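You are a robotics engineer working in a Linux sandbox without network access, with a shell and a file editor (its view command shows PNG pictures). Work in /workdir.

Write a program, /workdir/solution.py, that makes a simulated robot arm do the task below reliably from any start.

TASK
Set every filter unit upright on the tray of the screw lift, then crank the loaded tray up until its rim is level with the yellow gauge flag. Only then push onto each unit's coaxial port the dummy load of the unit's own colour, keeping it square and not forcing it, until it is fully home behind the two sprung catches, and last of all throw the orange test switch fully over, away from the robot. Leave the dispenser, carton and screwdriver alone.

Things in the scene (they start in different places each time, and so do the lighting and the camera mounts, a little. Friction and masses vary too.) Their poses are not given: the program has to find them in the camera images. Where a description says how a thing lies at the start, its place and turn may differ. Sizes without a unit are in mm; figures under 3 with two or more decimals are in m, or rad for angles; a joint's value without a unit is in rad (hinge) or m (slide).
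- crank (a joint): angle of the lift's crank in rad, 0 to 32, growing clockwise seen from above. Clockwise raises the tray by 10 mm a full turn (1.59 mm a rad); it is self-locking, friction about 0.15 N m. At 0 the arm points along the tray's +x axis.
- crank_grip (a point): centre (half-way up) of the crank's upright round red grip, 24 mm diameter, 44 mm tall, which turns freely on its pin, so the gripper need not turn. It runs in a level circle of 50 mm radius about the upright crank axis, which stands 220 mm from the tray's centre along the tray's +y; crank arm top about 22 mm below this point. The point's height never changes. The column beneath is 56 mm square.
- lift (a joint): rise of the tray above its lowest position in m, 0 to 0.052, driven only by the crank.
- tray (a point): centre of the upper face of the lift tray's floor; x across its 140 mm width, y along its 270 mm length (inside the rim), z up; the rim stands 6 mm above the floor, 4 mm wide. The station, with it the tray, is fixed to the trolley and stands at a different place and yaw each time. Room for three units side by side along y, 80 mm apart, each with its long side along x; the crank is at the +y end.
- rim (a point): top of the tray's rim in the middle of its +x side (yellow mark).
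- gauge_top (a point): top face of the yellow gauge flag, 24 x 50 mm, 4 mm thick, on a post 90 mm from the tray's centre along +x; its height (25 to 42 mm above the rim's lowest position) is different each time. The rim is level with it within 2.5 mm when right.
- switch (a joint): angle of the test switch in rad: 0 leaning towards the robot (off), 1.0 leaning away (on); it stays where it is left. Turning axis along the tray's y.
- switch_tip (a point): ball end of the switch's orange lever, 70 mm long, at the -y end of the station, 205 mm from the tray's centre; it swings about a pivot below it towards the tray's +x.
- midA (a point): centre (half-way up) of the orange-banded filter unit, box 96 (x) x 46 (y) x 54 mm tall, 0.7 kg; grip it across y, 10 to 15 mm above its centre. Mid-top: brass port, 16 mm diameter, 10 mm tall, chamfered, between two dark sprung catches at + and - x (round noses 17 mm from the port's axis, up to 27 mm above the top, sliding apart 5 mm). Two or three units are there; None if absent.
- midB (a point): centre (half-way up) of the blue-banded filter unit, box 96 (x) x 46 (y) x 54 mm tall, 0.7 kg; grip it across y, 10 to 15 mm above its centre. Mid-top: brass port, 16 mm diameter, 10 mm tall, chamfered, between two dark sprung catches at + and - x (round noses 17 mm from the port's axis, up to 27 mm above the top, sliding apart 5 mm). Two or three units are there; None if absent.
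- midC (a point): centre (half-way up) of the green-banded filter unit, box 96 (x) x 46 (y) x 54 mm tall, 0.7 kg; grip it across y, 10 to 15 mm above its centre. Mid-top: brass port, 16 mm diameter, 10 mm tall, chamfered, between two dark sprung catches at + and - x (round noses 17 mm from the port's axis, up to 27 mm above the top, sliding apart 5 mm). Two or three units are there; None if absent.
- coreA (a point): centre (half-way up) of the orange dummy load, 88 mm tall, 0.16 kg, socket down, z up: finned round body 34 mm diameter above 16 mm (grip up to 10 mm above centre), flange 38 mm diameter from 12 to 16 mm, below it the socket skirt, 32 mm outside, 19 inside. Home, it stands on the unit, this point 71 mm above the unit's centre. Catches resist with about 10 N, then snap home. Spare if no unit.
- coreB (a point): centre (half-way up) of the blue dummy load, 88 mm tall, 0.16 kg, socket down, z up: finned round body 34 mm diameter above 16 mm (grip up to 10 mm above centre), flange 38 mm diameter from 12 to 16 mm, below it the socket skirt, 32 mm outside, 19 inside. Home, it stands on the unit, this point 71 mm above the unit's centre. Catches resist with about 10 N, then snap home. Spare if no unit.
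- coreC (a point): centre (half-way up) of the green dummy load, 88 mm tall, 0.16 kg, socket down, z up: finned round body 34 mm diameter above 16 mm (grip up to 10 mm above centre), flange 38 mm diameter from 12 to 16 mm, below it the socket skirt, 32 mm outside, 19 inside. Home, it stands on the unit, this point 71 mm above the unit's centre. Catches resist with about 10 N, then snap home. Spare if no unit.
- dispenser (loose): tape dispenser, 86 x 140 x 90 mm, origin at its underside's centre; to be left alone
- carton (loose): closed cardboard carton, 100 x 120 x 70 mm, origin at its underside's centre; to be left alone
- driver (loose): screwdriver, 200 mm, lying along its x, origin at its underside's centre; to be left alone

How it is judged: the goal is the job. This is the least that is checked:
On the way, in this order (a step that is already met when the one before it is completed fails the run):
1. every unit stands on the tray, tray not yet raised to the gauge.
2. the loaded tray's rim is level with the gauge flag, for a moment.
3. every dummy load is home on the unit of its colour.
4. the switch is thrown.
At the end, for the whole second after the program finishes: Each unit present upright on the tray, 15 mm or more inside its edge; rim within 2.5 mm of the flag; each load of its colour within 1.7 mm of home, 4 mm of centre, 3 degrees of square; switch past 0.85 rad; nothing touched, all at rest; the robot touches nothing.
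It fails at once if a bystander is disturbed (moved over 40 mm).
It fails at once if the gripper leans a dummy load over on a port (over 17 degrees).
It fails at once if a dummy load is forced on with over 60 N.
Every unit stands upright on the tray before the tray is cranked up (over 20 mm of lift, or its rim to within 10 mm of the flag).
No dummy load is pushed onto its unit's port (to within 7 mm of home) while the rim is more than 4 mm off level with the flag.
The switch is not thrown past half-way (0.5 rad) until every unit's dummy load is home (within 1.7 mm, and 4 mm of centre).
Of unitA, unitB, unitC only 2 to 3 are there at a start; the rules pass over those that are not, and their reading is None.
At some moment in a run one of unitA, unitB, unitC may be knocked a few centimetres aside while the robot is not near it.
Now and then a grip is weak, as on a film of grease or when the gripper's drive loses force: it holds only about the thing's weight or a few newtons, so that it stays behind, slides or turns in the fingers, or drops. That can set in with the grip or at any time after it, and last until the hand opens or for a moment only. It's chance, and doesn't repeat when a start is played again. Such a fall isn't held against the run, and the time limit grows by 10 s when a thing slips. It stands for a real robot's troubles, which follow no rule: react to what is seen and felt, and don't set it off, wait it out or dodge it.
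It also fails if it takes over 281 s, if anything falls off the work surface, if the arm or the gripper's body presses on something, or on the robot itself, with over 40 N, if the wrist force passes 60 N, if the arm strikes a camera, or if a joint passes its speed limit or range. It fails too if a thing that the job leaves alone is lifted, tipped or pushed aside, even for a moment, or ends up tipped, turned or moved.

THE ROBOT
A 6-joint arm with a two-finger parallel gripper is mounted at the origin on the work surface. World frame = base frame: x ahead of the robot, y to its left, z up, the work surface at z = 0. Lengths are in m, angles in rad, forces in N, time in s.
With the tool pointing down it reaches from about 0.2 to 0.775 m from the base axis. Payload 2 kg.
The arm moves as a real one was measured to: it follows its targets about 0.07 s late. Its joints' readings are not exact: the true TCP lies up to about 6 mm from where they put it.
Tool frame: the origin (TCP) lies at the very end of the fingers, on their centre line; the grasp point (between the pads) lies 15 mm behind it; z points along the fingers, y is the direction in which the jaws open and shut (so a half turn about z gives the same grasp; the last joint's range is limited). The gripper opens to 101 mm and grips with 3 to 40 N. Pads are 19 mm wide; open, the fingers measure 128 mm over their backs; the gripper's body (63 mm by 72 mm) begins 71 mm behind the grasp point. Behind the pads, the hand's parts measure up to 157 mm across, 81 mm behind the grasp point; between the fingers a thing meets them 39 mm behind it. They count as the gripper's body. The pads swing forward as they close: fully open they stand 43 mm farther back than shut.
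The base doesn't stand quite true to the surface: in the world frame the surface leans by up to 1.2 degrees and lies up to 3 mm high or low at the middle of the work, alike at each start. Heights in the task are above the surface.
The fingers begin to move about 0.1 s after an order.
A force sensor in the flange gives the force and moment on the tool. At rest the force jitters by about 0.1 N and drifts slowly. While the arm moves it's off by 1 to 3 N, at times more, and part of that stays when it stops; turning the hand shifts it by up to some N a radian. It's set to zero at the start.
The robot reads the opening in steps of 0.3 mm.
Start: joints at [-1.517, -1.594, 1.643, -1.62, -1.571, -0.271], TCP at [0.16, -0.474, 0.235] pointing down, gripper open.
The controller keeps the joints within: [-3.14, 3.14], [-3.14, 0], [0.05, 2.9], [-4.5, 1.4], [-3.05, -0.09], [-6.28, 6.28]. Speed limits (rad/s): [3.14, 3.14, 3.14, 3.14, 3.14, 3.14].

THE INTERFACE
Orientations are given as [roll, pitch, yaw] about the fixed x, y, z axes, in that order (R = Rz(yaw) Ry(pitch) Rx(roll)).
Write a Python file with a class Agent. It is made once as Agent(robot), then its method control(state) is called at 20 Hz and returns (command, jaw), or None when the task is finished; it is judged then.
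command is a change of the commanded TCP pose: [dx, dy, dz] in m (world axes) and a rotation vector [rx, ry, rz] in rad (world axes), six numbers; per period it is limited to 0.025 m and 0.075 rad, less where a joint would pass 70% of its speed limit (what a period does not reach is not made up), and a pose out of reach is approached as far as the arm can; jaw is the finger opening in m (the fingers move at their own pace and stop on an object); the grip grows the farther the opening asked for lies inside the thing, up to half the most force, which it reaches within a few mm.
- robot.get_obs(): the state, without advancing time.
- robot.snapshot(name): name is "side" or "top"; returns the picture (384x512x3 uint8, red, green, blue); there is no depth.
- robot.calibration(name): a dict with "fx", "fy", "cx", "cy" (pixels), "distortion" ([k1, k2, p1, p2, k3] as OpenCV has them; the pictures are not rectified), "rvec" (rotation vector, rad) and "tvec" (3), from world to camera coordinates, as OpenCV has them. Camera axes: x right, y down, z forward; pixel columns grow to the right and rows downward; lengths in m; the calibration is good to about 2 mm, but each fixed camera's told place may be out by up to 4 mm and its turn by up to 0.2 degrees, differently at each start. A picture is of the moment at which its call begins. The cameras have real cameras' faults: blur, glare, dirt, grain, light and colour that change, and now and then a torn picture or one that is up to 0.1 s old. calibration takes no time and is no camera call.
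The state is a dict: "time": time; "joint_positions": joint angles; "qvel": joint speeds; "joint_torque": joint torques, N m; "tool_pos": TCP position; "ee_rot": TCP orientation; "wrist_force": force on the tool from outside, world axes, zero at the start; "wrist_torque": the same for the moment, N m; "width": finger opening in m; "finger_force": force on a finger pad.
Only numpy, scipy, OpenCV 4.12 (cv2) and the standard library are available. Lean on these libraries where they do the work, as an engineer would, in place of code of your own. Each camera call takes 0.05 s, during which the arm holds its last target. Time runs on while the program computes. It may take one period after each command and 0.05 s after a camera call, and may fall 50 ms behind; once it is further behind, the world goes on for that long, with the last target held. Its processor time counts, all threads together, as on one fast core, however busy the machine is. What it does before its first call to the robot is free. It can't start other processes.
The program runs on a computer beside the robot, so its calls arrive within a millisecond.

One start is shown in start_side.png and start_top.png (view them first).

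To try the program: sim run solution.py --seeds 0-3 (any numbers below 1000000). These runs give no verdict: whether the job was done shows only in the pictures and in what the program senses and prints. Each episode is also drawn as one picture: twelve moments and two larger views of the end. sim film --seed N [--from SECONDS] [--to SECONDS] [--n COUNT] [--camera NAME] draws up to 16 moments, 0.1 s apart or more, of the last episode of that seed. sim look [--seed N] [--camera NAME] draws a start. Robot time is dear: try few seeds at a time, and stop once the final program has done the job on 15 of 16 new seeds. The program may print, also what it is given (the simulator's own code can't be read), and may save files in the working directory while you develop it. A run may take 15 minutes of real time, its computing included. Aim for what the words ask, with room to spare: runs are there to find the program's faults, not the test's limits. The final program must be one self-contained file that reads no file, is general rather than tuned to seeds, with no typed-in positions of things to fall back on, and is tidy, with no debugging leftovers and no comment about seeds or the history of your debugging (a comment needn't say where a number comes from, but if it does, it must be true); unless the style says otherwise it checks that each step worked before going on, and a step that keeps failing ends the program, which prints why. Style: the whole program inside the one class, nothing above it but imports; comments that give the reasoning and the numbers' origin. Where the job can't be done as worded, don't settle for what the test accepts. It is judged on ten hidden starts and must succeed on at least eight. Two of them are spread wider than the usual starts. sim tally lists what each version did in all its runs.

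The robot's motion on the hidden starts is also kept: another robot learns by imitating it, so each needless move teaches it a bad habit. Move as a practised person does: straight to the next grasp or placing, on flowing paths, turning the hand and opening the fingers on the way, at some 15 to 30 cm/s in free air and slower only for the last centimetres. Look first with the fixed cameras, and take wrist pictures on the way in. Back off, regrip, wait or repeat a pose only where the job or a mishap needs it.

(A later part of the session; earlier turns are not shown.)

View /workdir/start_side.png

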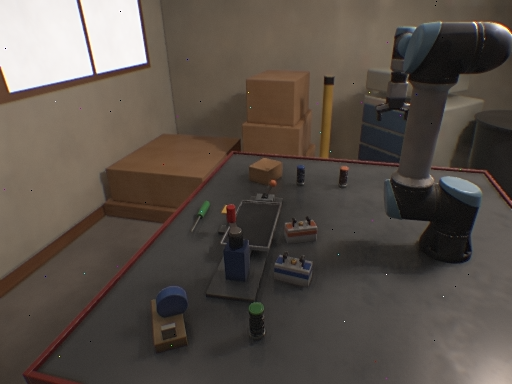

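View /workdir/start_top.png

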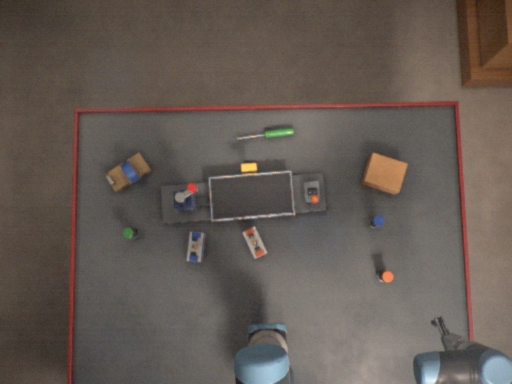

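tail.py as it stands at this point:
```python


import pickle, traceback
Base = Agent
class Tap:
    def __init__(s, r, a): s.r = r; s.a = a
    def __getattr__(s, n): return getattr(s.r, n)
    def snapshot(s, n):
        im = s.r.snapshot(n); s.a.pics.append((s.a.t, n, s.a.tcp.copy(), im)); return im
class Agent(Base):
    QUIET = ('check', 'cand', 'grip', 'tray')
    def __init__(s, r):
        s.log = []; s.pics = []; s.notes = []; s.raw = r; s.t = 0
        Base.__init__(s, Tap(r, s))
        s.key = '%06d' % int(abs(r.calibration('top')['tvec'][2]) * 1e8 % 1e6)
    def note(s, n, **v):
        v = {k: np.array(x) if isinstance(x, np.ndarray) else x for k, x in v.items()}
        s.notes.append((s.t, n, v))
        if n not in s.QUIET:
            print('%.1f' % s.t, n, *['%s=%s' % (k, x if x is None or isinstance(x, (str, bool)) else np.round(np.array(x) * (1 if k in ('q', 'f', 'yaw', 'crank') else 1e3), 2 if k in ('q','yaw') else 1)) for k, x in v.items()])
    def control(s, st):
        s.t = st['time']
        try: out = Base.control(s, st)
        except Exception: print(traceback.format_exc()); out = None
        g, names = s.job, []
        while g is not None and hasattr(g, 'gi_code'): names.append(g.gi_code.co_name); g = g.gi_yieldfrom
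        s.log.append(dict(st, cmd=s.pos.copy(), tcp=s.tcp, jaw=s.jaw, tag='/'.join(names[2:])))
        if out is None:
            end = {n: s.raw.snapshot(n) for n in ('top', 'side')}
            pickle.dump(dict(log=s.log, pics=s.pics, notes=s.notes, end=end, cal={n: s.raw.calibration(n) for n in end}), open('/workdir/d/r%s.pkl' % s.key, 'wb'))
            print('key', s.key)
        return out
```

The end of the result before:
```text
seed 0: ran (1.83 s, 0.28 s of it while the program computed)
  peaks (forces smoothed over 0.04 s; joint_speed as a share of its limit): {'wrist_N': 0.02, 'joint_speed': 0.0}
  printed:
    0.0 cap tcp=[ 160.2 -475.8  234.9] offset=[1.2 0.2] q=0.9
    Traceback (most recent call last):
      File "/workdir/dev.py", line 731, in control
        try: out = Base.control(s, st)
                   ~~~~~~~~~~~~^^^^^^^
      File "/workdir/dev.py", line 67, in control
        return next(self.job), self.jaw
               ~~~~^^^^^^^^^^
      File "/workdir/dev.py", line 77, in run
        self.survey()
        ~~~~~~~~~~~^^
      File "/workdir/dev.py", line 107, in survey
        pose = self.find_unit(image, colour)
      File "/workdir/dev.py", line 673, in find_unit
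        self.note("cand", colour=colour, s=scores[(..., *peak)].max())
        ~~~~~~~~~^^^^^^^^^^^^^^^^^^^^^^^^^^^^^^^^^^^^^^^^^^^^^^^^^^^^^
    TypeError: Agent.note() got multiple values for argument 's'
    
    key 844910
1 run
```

```bash
cd /workdir; sed -i 's/def note(s, n, \*\*v)/def note(s, n, \/, **v)/' tail.py; cat solution.py tail.py > dev.py; sim run dev.py --seeds 0
```

```text
seed 0: ran (55.24 s, 0.89 s of it while the program computed)
  peaks (forces smoothed over 0.04 s; joint_speed as a share of its limit): {'wrist_N': 21.62, 'joint_speed': 0.29}
  printed:
    0.0 cap tcp=[ 160.2 -475.8  234.9] offset=[1.2 0.2] q=0.9
    2.0 look d=[-0.1  0.1 -0.4] dist=104.3
    3.3 cap tcp=[ 460.5 -403.8   27. ] offset=[2.7 4.2] q=0.96
    3.7 pick jaw=73.0 yaw=-0.11 in_hand=-1.1 w=45.6 f=22.0
    6.5 cap tcp=[621.8 -56.8  76.8] offset=[1.7 4.3] q=0.97
    6.7 set error=0.5
    7.6 look d=[-0.   0.  -1.5] dist=199.4
    9.2 cap tcp=[434.9 171.6  27. ] offset=[1.1 3.6] q=0.88
    9.6 pick jaw=73.0 yaw=0.05 in_hand=0.7 w=45.6 f=18.8
    12.3 cap tcp=[630.4  22.8  76.3] offset=[1.4 3. ] q=0.96
    12.5 set error=0.0
    13.4 look d=[-0.1  0.1 -3.5] dist=193.4
    14.9 cap tcp=[511.5 269.1  26.9] offset=[1.3 4.3] q=0.94
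    15.3 pick jaw=73.0 yaw=-0.37 in_hand=-0.2 w=45.6 f=20.7
    18.4 cap tcp=[641.1 103.   76.6] offset=[2.5 4.6] q=0.92
    18.5 set error=0.1
    20.8 flag flag=86.9
    22.9 cap tcp=[613.3 230.2 166.9] offset=[1.  3.3] q=0.9
    23.2 wind0 centre=[658.6 250.9] seen=[660.5 255.2] est=[659.2 251.7]
    29.6 wind1 centre=[658.2 251.1] crank=22.6
    29.6 cap tcp=[619.  282.  167.1] offset=[0.6 3.8] q=0.76
    31.8 look d=None dist=326.5
    31.8 relook d=None
    32.0 cap tcp=[576.9 426.2  38. ] offset=[1.2 3.2] q=0.95
    32.3 pick jaw=61.0 yaw=-0.12 in_hand=-0.3 w=33.5 f=20.2
    33.7 look d=None dist=211.1
    33.7 relook d=None
    36.3 mount error=1.5 shift=[ 1.2 -0.7] in_hand=-0.3
    36.3 cap tcp=[641.8 102.4 173.7] offset=[0.8 5.1] q=0.94
    38.7 look d=[-1.3 -0.3 -5.5] dist=159.7
    38.8 cap tcp=[478.1 -10.5  38. ] offset=[1.3 4.1] q=0.95
    39.2 pick jaw=61.0 yaw=-0.12 in_hand=0.1 w=33.2 f=20.5
    39.9 look d=[ 0.  -0.  -0.5] dist=153.4
    42.3 mount error=1.3 shift=[1.5 0.2] in_hand=0.1
    42.4 cap tcp=[631.3  22.9 173.4] offset=[0.1 3.7] q=0.96
    45.5 look d=[ -0.4  -1.1 -10.9] dist=387.4
    45.7 cap tcp=[ 563.9 -435.4   38. ] offset=[2.8 4.3] q=0.95
    46.0 pick jaw=61.0 yaw=-0.12 in_hand=-0.3 w=33.8 f=18.0
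    47.7 look d=[-0.  -0.  -0.1] dist=119.0
    49.9 mount error=1.0 shift=[-0.3  0.9] in_hand=-0.3
    49.9 cap tcp=[621.6 -56.1 173.2] offset=[0.4 4.2] q=0.97
    53.0 switch gone=74.1
    Done.
    key 844910
seed 0 drawn, picture: /workdir/pics/film_24_0.png
1 run
```

View /workdir/pics/film_24_0.png

```bash
cd /workdir; cat > show.py <<'E'
import pickle,sys,numpy as np
np.set_printoptions(precision=1,suppress=True,linewidth=220)
o=pickle.load(open(f'd/r{sys.argv[1]}.pkl','rb'));a=sys.argv[2:]
for t0,t1,k in zip(a[::3],a[1::3],a[2::3]):
    L=[l for l in o['log'] if float(t0)<=l['time']<=float(t1)];z=L[0]
    for l in L[::int(k)]:
        m=l['wrist_torque']-z['wrist_torque']
        print('%.2f'%l['time'],l['tag'][-22:],l['tcp']*1e3,'F',l['wrist_force']-z['wrist_force'],'side',np.array([-m[1],m[0]])/.22,'w %.1f pad %.1f'%(l['width']*1e3,l['finger_force']))
    print()
E
python3 show.py 844910 2.9 4.3 2 5.9 6.8 1 20.2 21 2 22.8 30 4 34.4 36.5 1 51.8 53.3 1
python3 - <<'E'
import pickle,cv2,numpy as np
o=pickle.load(open('/workdir/d/r844910.pkl','rb'))
P=[p for p in o['pics'] if 31.7<p[0]<31.9 or 33.6<p[0]<33.8][::2]
c=lambda im:cv2.resize(im[100:300,100:400,::-1],None,fx=3,fy=3,interpolation=cv2.INTER_CUBIC)
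cv2.imwrite('/workdir/d/a.png',np.vstack([np.hstack([c(p[3]) for p in P]),np.hstack([c(o['end']['top']),c(o['end']['side'])])]))
for t,n,v in o['notes']:
    if n in('check','cand') and t>1: print(t,n,v.get('q'),v.get('s'))
E
```

View /workdir/d/a.png

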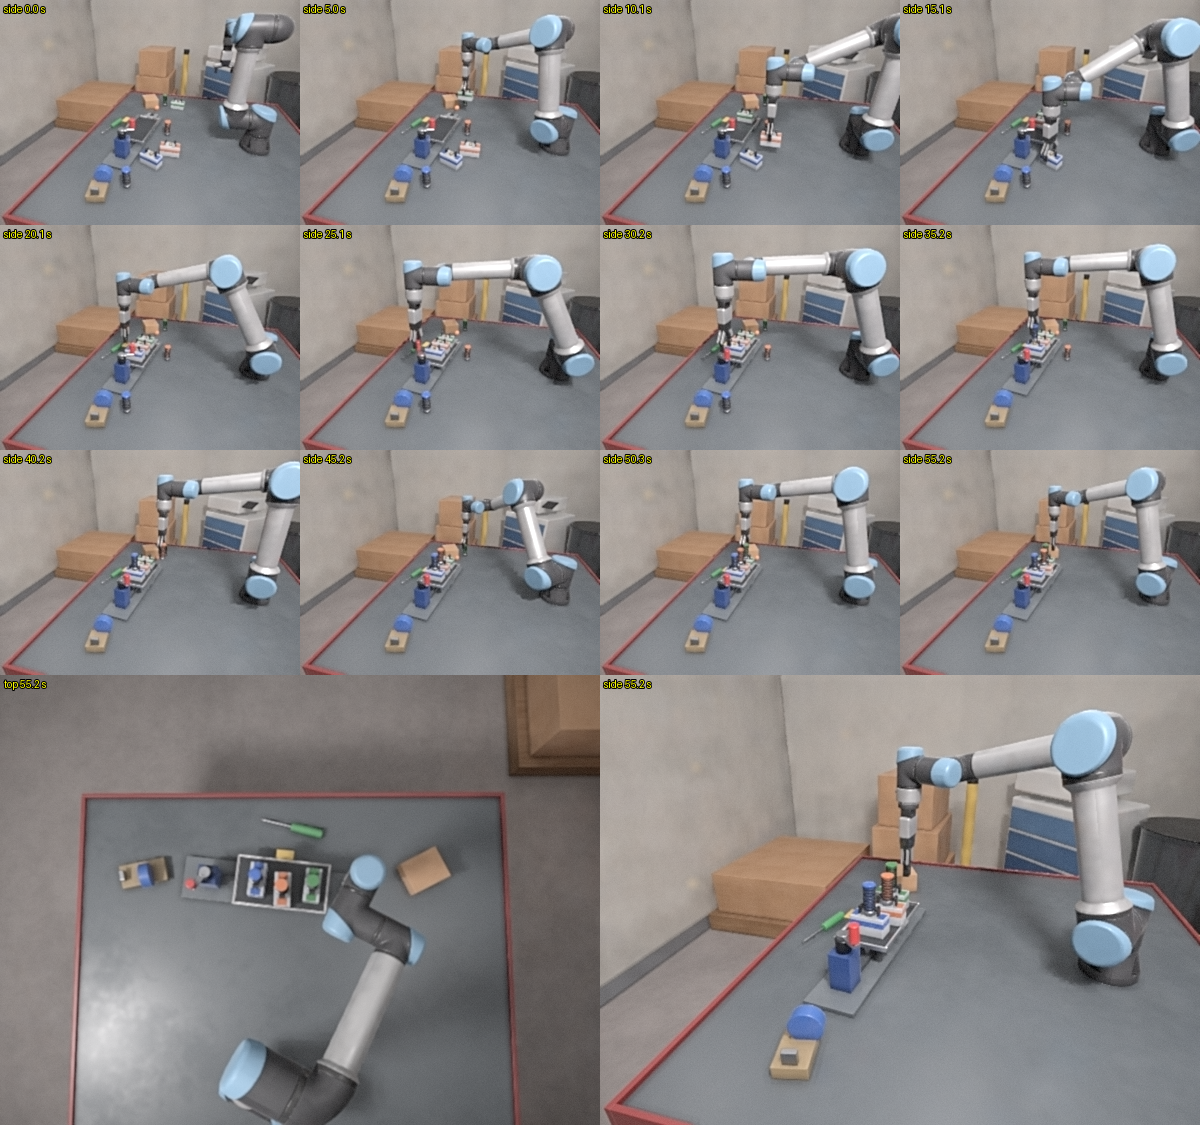

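```text
2.93 nit/pick/travel/follow [ 460.5 -403.8   43.7] F [0. 0. 0.] side [-0.  0.] w 73.1 pad 0.0
3.03 nit/pick/travel/follow [ 460.5 -403.7   34.6] F [ 0.  -0.9  0. ] side [-0.1 -0.1] w 73.1 pad 0.0
3.13 nit/pick/travel/follow [ 460.5 -403.8   29.4] F [-0.5 -1.1 -0.4] side [-0.1 -0.2] w 73.1 pad 0.0
3.23 set_unit/pick/close [ 460.5 -403.7   27.2] F [-0.5 -1.2  0. ] side [-0.1 -0.1] w 73.1 pad 0.0
3.33 set_unit/pick/close [ 460.5 -403.8   27. ] F [-0.6 -0.9  0.6] side [-0.1 -0. ] w 73.1 pad 0.0
3.48 set_unit/pick/close [ 460.6 -403.8   27. ] F [-0.8 -1.   0.5] side [-0.1 -0.2] w 55.2 pad 0.0
3.58 set_unit/pick/close [ 460.6 -404.4   27.4] F [-2.9 -3.1  3.4] side [-3.  -2.8] w 45.6 pad 22.0
3.68 set_unit/travel/follow [ 460.5 -404.4   27.4] F [-2.  -3.5  3. ] side [-1.6 -3.6] w 45.6 pad 22.0
3.78 set_unit/travel/follow [ 460.4 -404.1   27.6] F [-0.6 -2.  -6.3] side [ 0.1 -0.8] w 45.6 pad 21.1
3.88 set_unit/travel/follow [ 460.  -403.1   31.6] F [-0.2 -1.1 -9.2] side [-0.  0.] w 45.6 pad 21.3
3.98 set_unit/travel/follow [ 460.  -403.1   44.8] F [-1.3 -0.3 -7.8] side [-0.1  0. ] w 45.6 pad 21.3
4.08 set_unit/travel/follow [ 460.2 -403.4   64. ] F [-0.2 -1.6 -7.3] side [ 0.  -0.2] w 45.6 pad 21.3
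4.18 set_unit/travel/follow [ 460.3 -403.4   84.1] F [-0.7 -1.8 -7.4] side [-0.1 -0.2] w 45.6 pad 21.3
4.28 set_unit/travel/follow [ 461.  -402.2  103.4] F [-1.5 -2.2 -6.7] side [-0.8 -1.6] w 45.6 pad 21.4

5.93 set_unit/travel/follow [621.6 -56.8 103. ] F [0. 0. 0.] side [-0.  0.] w 45.6 pad 21.4
5.98 set_unit/travel/follow [621.7 -56.6  96.8] F [-0.8  0.2  0.4] side [-0.3 -0.3] w 45.6 pad 21.4
6.03 set_unit/travel/follow [621.6 -56.6  91.5] F [-0.9 -0.4 -0.5] side [-0.3 -0.6] w 45.6 pad 21.4
6.08 set_unit/travel/follow [621.6 -56.7  87.3] F [-1.1  0.2 -1.2] side [-0.4 -0.6] w 45.6 pad 21.4
6.13 set_unit/travel/follow [621.6 -56.7  84.1] F [-1.6 -1.  -0.7] side [-0.4 -0.8] w 45.6 pad 21.4
6.18 set_unit/press [621.6 -56.7  81.7] F [-0.9 -0.7  0.2] side [-0.3 -0.7] w 45.6 pad 21.4
6.23 set_unit/press [621.7 -56.8  79.9] F [-1.1 -1.5 -0.3] side [-0.1 -0.8] w 45.6 pad 21.4
6.28 set_unit/press [621.6 -56.7  78.8] F [-1.4 -0.8 -0.4] side [-0.2 -0.7] w 45.6 pad 21.4
6.33 set_unit/press [621.7 -56.8  78.1] F [-0.9 -0.6  0.3] side [-0.2 -0.7] w 45.6 pad 21.4
6.38 set_unit/press [621.8 -56.8  77.4] F [-0.7 -0.7  0.4] side [-0.2 -0.6] w 45.6 pad 21.4
6.43 set_unit/press [621.8 -56.8  76.7] F [-2.9 -1.3  9.1] side [-3.  -0.9] w 45.6 pad 22.3
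6.48 set_unit/release [621.9 -56.8  76.7] F [-4.2 -0.1  8.3] side [-4.6  0.7] w 45.6 pad 22.2
6.53 set_unit/release [621.8 -56.8  76.8] F [-1.1 -0.9  0.6] side [-0.4 -0.6] w 45.6 pad 21.4
6.63 set_unit/release [622.1 -56.9  77.2] F [-1.3 -0.5  7.6] side [-0.4 -0.6] w 50.4 pad 0.0
6.68 nit/pick/travel/follow [622.2 -56.9  77.5] F [-1.  -0.3  7.4] side [-0.4 -0.6] w 56.8 pad 0.0
6.73 nit/pick/travel/follow [622.2 -56.9  77.6] F [-1.1 -0.4  7. ] side [-0.5 -0.5] w 61.6 pad 0.0
6.78 nit/pick/travel/follow [622.2 -56.9  78.1] F [-1.7 -0.4  6.4] side [-0.5 -0.6] w 61.9 pad 0.0

20.23 feel_flag/press [718.   22.8  94.5] F [0. 0. 0.] side [-0.  0.] w -0.0 pad 0.0
20.33 feel_flag/press [718.   22.8  92.8] F [ 0.4 -0.   0.3] side [0.1 0.1] w -0.0 pad 0.0
20.43 feel_flag/press [718.1  22.8  91. ] F [ 0.8 -0.4  0.2] side [ 0.1 -0. ] w -0.0 pad 0.0
20.53 feel_flag/press [718.   22.8  89.2] F [ 1.  -0.3  0.2] side [ 0.1 -0. ] w -0.0 pad 0.0
20.63 feel_flag/press [718.   22.8  87.4] F [ 0.9 -0.2 -0.3] side [ 0.1 -0. ] w -0.0 pad 0.0
20.73 feel_flag/press [718.1  22.8  85.6] F [-4.6  1.4 12.9] side [-8.5  1.2] w 0.0 pad 6.2
20.83 ise_tray/travel/follow [718.   22.9  86.4] F [ 0.4 -0.1  0.8] side [-0. -0.] w -0.0 pad 0.0
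20.93 ise_tray/travel/follow [717.9  22.9  88.9] F [-0.3 -0.  -2. ] side [-0.1  0. ] w -0.0 pad 0.0

22.83 raise_tray/close [613.3 230.2 167.1] F [0. 0. 0.] side [-0.  0.] w 52.0 pad 0.0
23.08 raise_tray/close [613.3 230.2 167. ] F [-0.3 -0.4  0.1] side [0. 0.] w 28.1 pad 0.0
23.28 raise_tray/wind [613.2 229.9 167.2] F [-0.3 -2.1  1.5] side [ 0.2 -2.5] w 23.3 pad 19.6
23.48 raise_tray/wind [612.1 232.6 167.2] F [ 1.  -4.9  1.6] side [ 1.6 -6.6] w 23.3 pad 19.6
23.68 raise_tray/wind [609.4 241.5 167.2] F [-3.  -6.4  2.5] side [-1.6 -7.7] w 23.3 pad 19.7
23.88 raise_tray/wind [608.8 257.  167.2] F [-3.3 -6.1  1.8] side [-4.3 -7.2] w 23.3 pad 19.7
24.08 raise_tray/wind [615.7 277.1 167.1] F [-5.1 -4.8  0.6] side [-6.4 -5.6] w 23.3 pad 19.6
24.28 raise_tray/wind [635.5 295.5 167.1] F [-6.  -1.9  1.7] side [-8.3 -2. ] w 23.3 pad 19.6
24.48 raise_tray/wind [667.7 300.1 167.1] F [-6.9  2.8  1.8] side [-7.7  4.6] w 23.3 pad 19.7
24.68 raise_tray/wind [697.7 282.1 167.1] F [-0.7  8.4  2. ] side [ 0.8 11.3] w 23.3 pad 19.7
24.88 raise_tray/wind [708.4 248.1 167.2] F [3.2 5.4 1.6] side [5.2 7.9] w 23.3 pad 19.7
25.08 raise_tray/wind [693.8 216.  167.2] F [ 4.7  3.5 -0.9] side [6.2 5.3] w 23.3 pad 19.6
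25.28 raise_tray/wind [661.8 201.6 167.2] F [ 5.6 -2.1 -0.7] side [ 8.1 -0.6] w 23.3 pad 19.4
25.48 raise_tray/wind [628.5 211.6 167.2] F [ 2.4 -7.2 -0.3] side [ 3.6 -8.8] w 23.3 pad 19.4
25.68 raise_tray/wind [609.6 241.2 167.2] F [-5.9 -8.   1.9] side [-5.6 -9.8] w 23.3 pad 19.6
25.88 raise_tray/wind [615.1 276.1 167.1] F [-5.  -5.3  0.5] side [-6.1 -6.3] w 23.3 pad 19.5
26.08 raise_tray/wind [642.2 298.4 167.1] F [-7.  -2.2  2.5] side [-8.2 -1.8] w 23.3 pad 19.7
26.28 raise_tray/wind [677.1 297.4 167.1] F [-5.5  4.6  2. ] side [-6.5  5.9] w 23.3 pad 19.8
26.48 raise_tray/wind [703.  273.8 167.2] F [1.8 7.2 2.6] side [ 3.  10.8] w 23.3 pad 19.8
26.68 raise_tray/wind [706.8 238.4 167.2] F [3.3 4.8 1.7] side [5.4 6.9] w 23.3 pad 19.7
26.88 raise_tray/wind [686.2 209.8 167.2] F [ 3.9  1.8 -0.3] side [6.9 3.8] w 23.3 pad 19.5
27.08 raise_tray/wind [652.1 201.9 167.2] F [ 6.  -3.4 -1.7] side [ 7.7 -2.5] w 23.3 pad 19.4
27.28 raise_tray/wind [621.3 218.1 167.2] F [ 1.5 -8.4 -1.1] side [  0.8 -10.5] w 23.3 pad 19.5
27.48 raise_tray/wind [608.5 251.1 167.1] F [-4.8 -6.5  1.3] side [-5.7 -8.5] w 23.3 pad 19.6
27.68 raise_tray/wind [620.8 284.1 167.1] F [-6.  -4.7 -0.8] side [-6.7 -5.4] w 23.3 pad 19.6
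27.88 raise_tray/wind [651.8 300.6 167.1] F [-6.8 -0.4  1.7] side [-8.3 -0.3] w 23.3 pad 19.7
28.08 raise_tray/wind [685.7 293.  167.1] F [-2.8  5.2  2.6] side [-4.3  8.4] w 23.3 pad 19.8
28.28 raise_tray/wind [706.6 264.5 167.2] F [3.1 6.9 1.9] side [ 5.4 10.1] w 23.3 pad 19.8
28.48 raise_tray/wind [703.3 229.2 167.2] F [3.3 3.1 1.2] side [5.5 6.3] w 23.3 pad 19.7
28.68 raise_tray/wind [677.6 205.2 167.2] F [ 5.7  1.1 -0.4] side [7.7 2.4] w 23.3 pad 19.5
28.88 raise_tray/wind [642.7 204.1 167.2] F [ 3.3 -5.7 -1.3] side [ 6.8 -5.1] w 23.3 pad 19.4
29.08 raise_tray/wind [615.5 226.  167.2] F [-2.1 -8.9  1.1] side [ -2.3 -11.1] w 23.3 pad 19.6
29.28 raise_tray/wind [608.8 257.6 167.1] F [-3.2 -6.  -0.4] side [-2.6 -7.1] w 23.3 pad 19.5
29.48 raise_tray/wind [615.5 276.9 167.1] F [-2.5 -4.6  1.6] side [-3.3 -5.8] w 23.3 pad 19.7
29.73 raise_tray/release [619.3 282.5 167. ] F [-0.6 -0.9 -0.7] side [-0.1 -0.1] w 28.4 pad 0.0
29.93 oad/pick/travel/follow [619.2 282.6 167.5] F [-0.6 -0.7 -1.2] side [-0.1 -0.2] w 45.9 pad 0.0

34.43 unt_load/travel/follow [631.4 152.  241. ] F [0. 0. 0.] side [-0.  0.] w 33.5 pad 19.5
34.48 unt_load/travel/follow [634.  139.2 236.6] F [ 1.  -0.4  0.3] side [ 0.1 -0.3] w 33.5 pad 19.5
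34.53 unt_load/travel/follow [636.4 127.2 232. ] F [-0.1 -0.4  0.2] side [ 0.2 -0.8] w 33.5 pad 19.5
34.58 unt_load/travel/follow [638.4 117.1 227.2] F [ 1.2 -1.9 -0.2] side [ 0.4 -1.1] w 33.5 pad 19.5
34.63 unt_load/travel/follow [639.8 109.7 222.3] F [ 0.6 -1.4  0.4] side [ 0.2 -1.3] w 33.5 pad 19.5
34.68 unt_load/travel/follow [640.6 105.3 217.4] F [ 0.9 -1.3  1.1] side [ 0.2 -1. ] w 33.5 pad 19.5
34.73 unt_load/travel/follow [641.  103.3 213. ] F [ 1.3 -1.4  0.3] side [ 0.2 -0.6] w 33.5 pad 19.5
34.78 unt_load/travel/follow [641.  102.8 209.3] F [ 1.5 -0.6  0.1] side [ 0.1 -0.2] w 33.5 pad 19.5
34.83 mount_load/press [641.  102.8 206.3] F [ 0.8 -0.1  0.6] side [0. 0.] w 33.5 pad 19.5
34.88 mount_load/press [641.  102.9 203.9] F [ 0.9  0.3 -0.2] side [0.1 0. ] w 33.5 pad 19.5
34.93 mount_load/press [641.  102.9 202.2] F [ 1.2 -0.3 -0.4] side [ 0. -0.] w 33.5 pad 19.5
34.98 mount_load/press [641.1 102.9 201.1] F [ 1.  -0.4 -0.2] side [0.1 0.1] w 33.5 pad 19.5
35.03 mount_load/press [641.1 102.9 199.8] F [ 0.9 -0.  -0.3] side [0.  0.1] w 33.5 pad 19.5
35.08 mount_load/press [641.1 103.  198.6] F [ 1.3 -0.9 -0. ] side [ 0. -0.] w 33.5 pad 19.5
35.13 mount_load/press [641.1 103.  197.3] F [ 1.4 -0.5 -0.1] side [-0.   0.1] w 33.5 pad 19.5
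35.18 mount_load/press [641.1 103.  196.1] F [ 0.4 -0.2  0.4] side [-0.1  0.1] w 33.5 pad 19.5
35.23 mount_load/press [641.1 103.  194.8] F [ 1.  -0.5  0.5] side [0. 0.] w 33.5 pad 19.5
35.28 mount_load/press [641.1 103.  193.6] F [ 0.1 -0.5  0.5] side [-0. -0.] w 33.5 pad 19.5
35.33 mount_load/press [641.1 103.  192.3] F [ 0.5 -0.6  0.6] side [-0.  0.] w 33.5 pad 19.5
35.38 mount_load/press [641.1 103.  191.1] F [ 1.2 -0.7  0.5] side [-0. -0.] w 33.5 pad 19.5
35.43 mount_load/press [641.1 103.  189.8] F [ 0.8 -1.3  0. ] side [-0.  -0.1] w 33.5 pad 19.5
35.48 mount_load/press [641.1 103.  188.6] F [ 0.6 -1.1  0.3] side [ 0. -0.] w 33.5 pad 19.5
35.53 mount_load/press [641.1 103.  187.4] F [ 0.7 -1.3  1.3] side [ 0.1 -0.1] w 33.5 pad 19.6
35.58 mount_load/press [641.3 103.  186.4] F [ 1.7 -2.2  7.1] side [ 1.  -1.6] w 33.5 pad 19.1
35.63 mount_load/press [641.6 102.9 185.5] F [ 2.9 -0.8  4.9] side [ 2.8 -0.5] w 33.5 pad 18.1
35.68 mount_load/press [641.6 102.9 184.4] F [ 1.6 -0.7  6. ] side [ 1.  -0.2] w 33.5 pad 18.1
35.73 mount_load/press [641.6 102.9 183.1] F [ 1.1 -0.3  4.8] side [ 1.2 -0.1] w 33.5 pad 18.0
35.78 mount_load/press [641.5 102.9 181.8] F [ 1.5 -0.9  3. ] side [ 1.2 -0.2] w 33.5 pad 17.9
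35.83 mount_load/press [641.5 102.9 180.5] F [ 0.6 -0.4  3.2] side [ 1.1 -0.2] w 33.5 pad 17.9
35.88 mount_load/press [641.6 102.9 179.2] F [ 0.8 -1.   3.4] side [ 1.1 -0.2] w 33.5 pad 17.9
35.93 mount_load/press [641.6 102.9 177.9] F [ 0.9 -0.8  3.1] side [ 1.1 -0.1] w 33.5 pad 17.9
35.98 mount_load/press [641.6 102.9 176.6] F [ 1.7 -0.5  2. ] side [ 1.3 -0.1] w 33.5 pad 18.2
36.03 mount_load/press [641.5 102.9 175.2] F [ 1.9 -0.7  0.8] side [ 1.8 -0.2] w 33.5 pad 18.5
36.08 mount_load/press [641.7 102.9 173.9] F [ 2.7 -0.4  2. ] side [ 2.9 -0.3] w 33.5 pad 18.7
36.13 mount_load/press [641.9 102.8 172.9] F [ 1.2 -2.  10.7] side [ 0.8 -2.5] w 33.5 pad 19.0
36.18 mount_load/press [642.3 102.5 172.4] F [-1.  -3.2 18.6] side [-3.6 -5. ] w 33.5 pad 18.9
36.23 mount_load/press [642.5 102.3 172.2] F [-1.9 -3.  22.9] side [-5.3 -5.2] w 33.5 pad 18.9
36.28 mount_load/release [642.3 102.2 172.4] F [ 0.1 -2.4 10.7] side [-1.8 -3.7] w 33.5 pad 17.8
36.33 mount_load/release [641.8 102.4 173.7] F [ 2.5 -0.6 -0.6] side [ 2.8 -0.5] w 33.2 pad 18.7
36.43 mount_load/release [641.7 102.6 174.4] F [ 0.4 -0.4  1.5] side [-0.1  0. ] w 38.3 pad 0.0
36.48 oad/pick/travel/follow [641.7 102.6 174.5] F [ 0.5 -0.4  1.5] side [-0.1  0. ] w 44.7 pad 0.0

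51.83 w_switch/travel/follow [ 541.4 -162.8   93.1] F [0. 0. 0.] side [-0.  0.] w -0.0 pad 0.0
51.88 throw_switch [ 541.4 -162.8   92.3] F [-0.3  0.4 -0.2] side [-0.1 -0.1] w -0.0 pad 0.0
51.93 throw_switch [ 541.7 -162.7   92. ] F [-1.3  0.3 -0.5] side [-0.5  0. ] w -0.0 pad 0.0
51.98 throw_switch [ 543.1 -163.    92. ] F [-1.3  0.4 -0. ] side [-0.4  0. ] w -0.0 pad 0.0
52.03 throw_switch [ 545.1 -163.2   92. ] F [-0.9  0.2 -0.1] side [-0.3 -0.1] w -0.0 pad 0.0
52.08 throw_switch [ 547.3 -163.5   92. ] F [-1.2  0.6 -0.6] side [-0.4 -0. ] w -0.0 pad 0.0
52.13 throw_switch [ 549.8 -163.8   92. ] F [-3.7  0.9  1.5] side [-3.8  1. ] w 0.0 pad 1.2
52.18 throw_switch [ 552.9 -164.2   92. ] F [-2.7  1.8  0.2] side [-3.1  1.1] w 0.0 pad 1.0
52.23 throw_switch [ 556.4 -164.6   92. ] F [-2.8  2.   0.5] side [-2.8  0.9] w 0.0 pad 0.9
52.28 throw_switch [ 560.3 -165.    92. ] F [-2.1  0.7  0.4] side [-2.4  0.7] w 0.0 pad 0.8
52.33 throw_switch [ 564.3 -165.5   92. ] F [-2.3  1.1  0.8] side [-2.2  0.8] w 0.0 pad 0.8
52.38 throw_switch [ 568.2 -166.    92. ] F [-2.7  0.2  0.3] side [-2.1  0.6] w 0.0 pad 0.7
52.43 throw_switch [ 572.2 -166.5   92. ] F [-2.6  0.5  1.2] side [-2.   0.6] w 0.0 pad 0.7
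52.48 throw_switch [ 576.2 -167.    92. ] F [-1.2  0.3  0.9] side [-1.7  0.6] w 0.0 pad 0.6
52.53 throw_switch [ 580.2 -167.4   92. ] F [-2.   0.4  0.8] side [-1.8  0.6] w 0.0 pad 0.6
52.58 throw_switch [ 584.2 -167.9   92. ] F [-1.4  0.5  0.4] side [-1.5  0.4] w 0.0 pad 0.6
52.63 throw_switch [ 588.1 -168.4   92. ] F [-1.3  0.6  0.2] side [-1.5  0.5] w 0.0 pad 0.5
52.68 throw_switch [ 592.1 -168.8   92. ] F [-1.1  0.6  0.1] side [-1.5  0.5] w 0.0 pad 0.5
52.73 throw_switch [ 596.1 -169.3   92. ] F [-1.1  0.9 -0.2] side [-1.5  0.4] w 0.0 pad 0.5
52.78 throw_switch [ 600.  -169.8   91.9] F [-0.7  1.2 -1.3] side [-1.5  0.4] w 0.0 pad 0.5
52.83 throw_switch [ 603.9 -170.2   91.9] F [-0.8  0.4 -0.7] side [-1.7  0.4] w 0.0 pad 0.6
52.88 throw_switch [ 607.8 -170.7   91.9] F [-0.9  0.8  0.3] side [-1.6  0.4] w 0.0 pad 0.6
52.93 throw_switch [ 611.2 -171.1   91.9] F [-1.4  0.5 -0.4] side [-1.4  0.4] w 0.0 pad 0.5
52.98 throw_switch [ 613.7 -171.4   91.9] F [-1.1  0.6  0.2] side [-1.3  0.4] w 0.0 pad 0.5
53.03 throw_switch/follow [ 615.1 -171.6   91.8] F [-10.3   2.3   3.9] side [-15.    2.5] w 0.0 pad 5.2
53.08 throw_switch/follow [ 615.3 -171.6   91.6] F [-16.    3.5   7.5] side [-23.    3.8] w 0.0 pad 7.9
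53.13 throw_switch/follow [ 615.3 -171.6   91.6] F [-14.3   3.2   6.6] side [-20.3   3.5] w 0.0 pad 6.9
53.18 throw_switch/follow [ 615.  -171.7   91.7] F [-7.9  2.   3. ] side [-11.1   1.6] w 0.0 pad 3.8
53.23 throw_switch/follow [ 614.2 -171.5   91.8] F [-0.4  1.  -0.5] side [-1.   0.4] w 0.0 pad 0.5
53.28 throw_switch/follow [ 612.5 -171.3   92.3] F [ 0.6 -0.  -0. ] side [ 0.3 -0.1] w -0.0 pad 0.0

2.0333 check 0.8717454920219945 None
7.6333 check 0.8811025286975267 None
13.3833 check 0.834804833097305 None
31.7833 check 0.829849440407607 None
31.7833 cand None 0.6849144498890768
31.7833 check 0.7319064322637626 None
31.7833 cand None 0.35209960173096555
33.7333 check 0.8271171608504355 None
33.7333 cand None 0.7362681709221743
33.7333 check 0.8306519098677377 None
33.7333 cand None 0.39309115805834494
38.6833 check 0.8635809176691277 None
39.8833 check 0.8654203169296584 None
45.5333 check 0.8806393667400376 None
47.7333 check 0.8682892292616443 None
```

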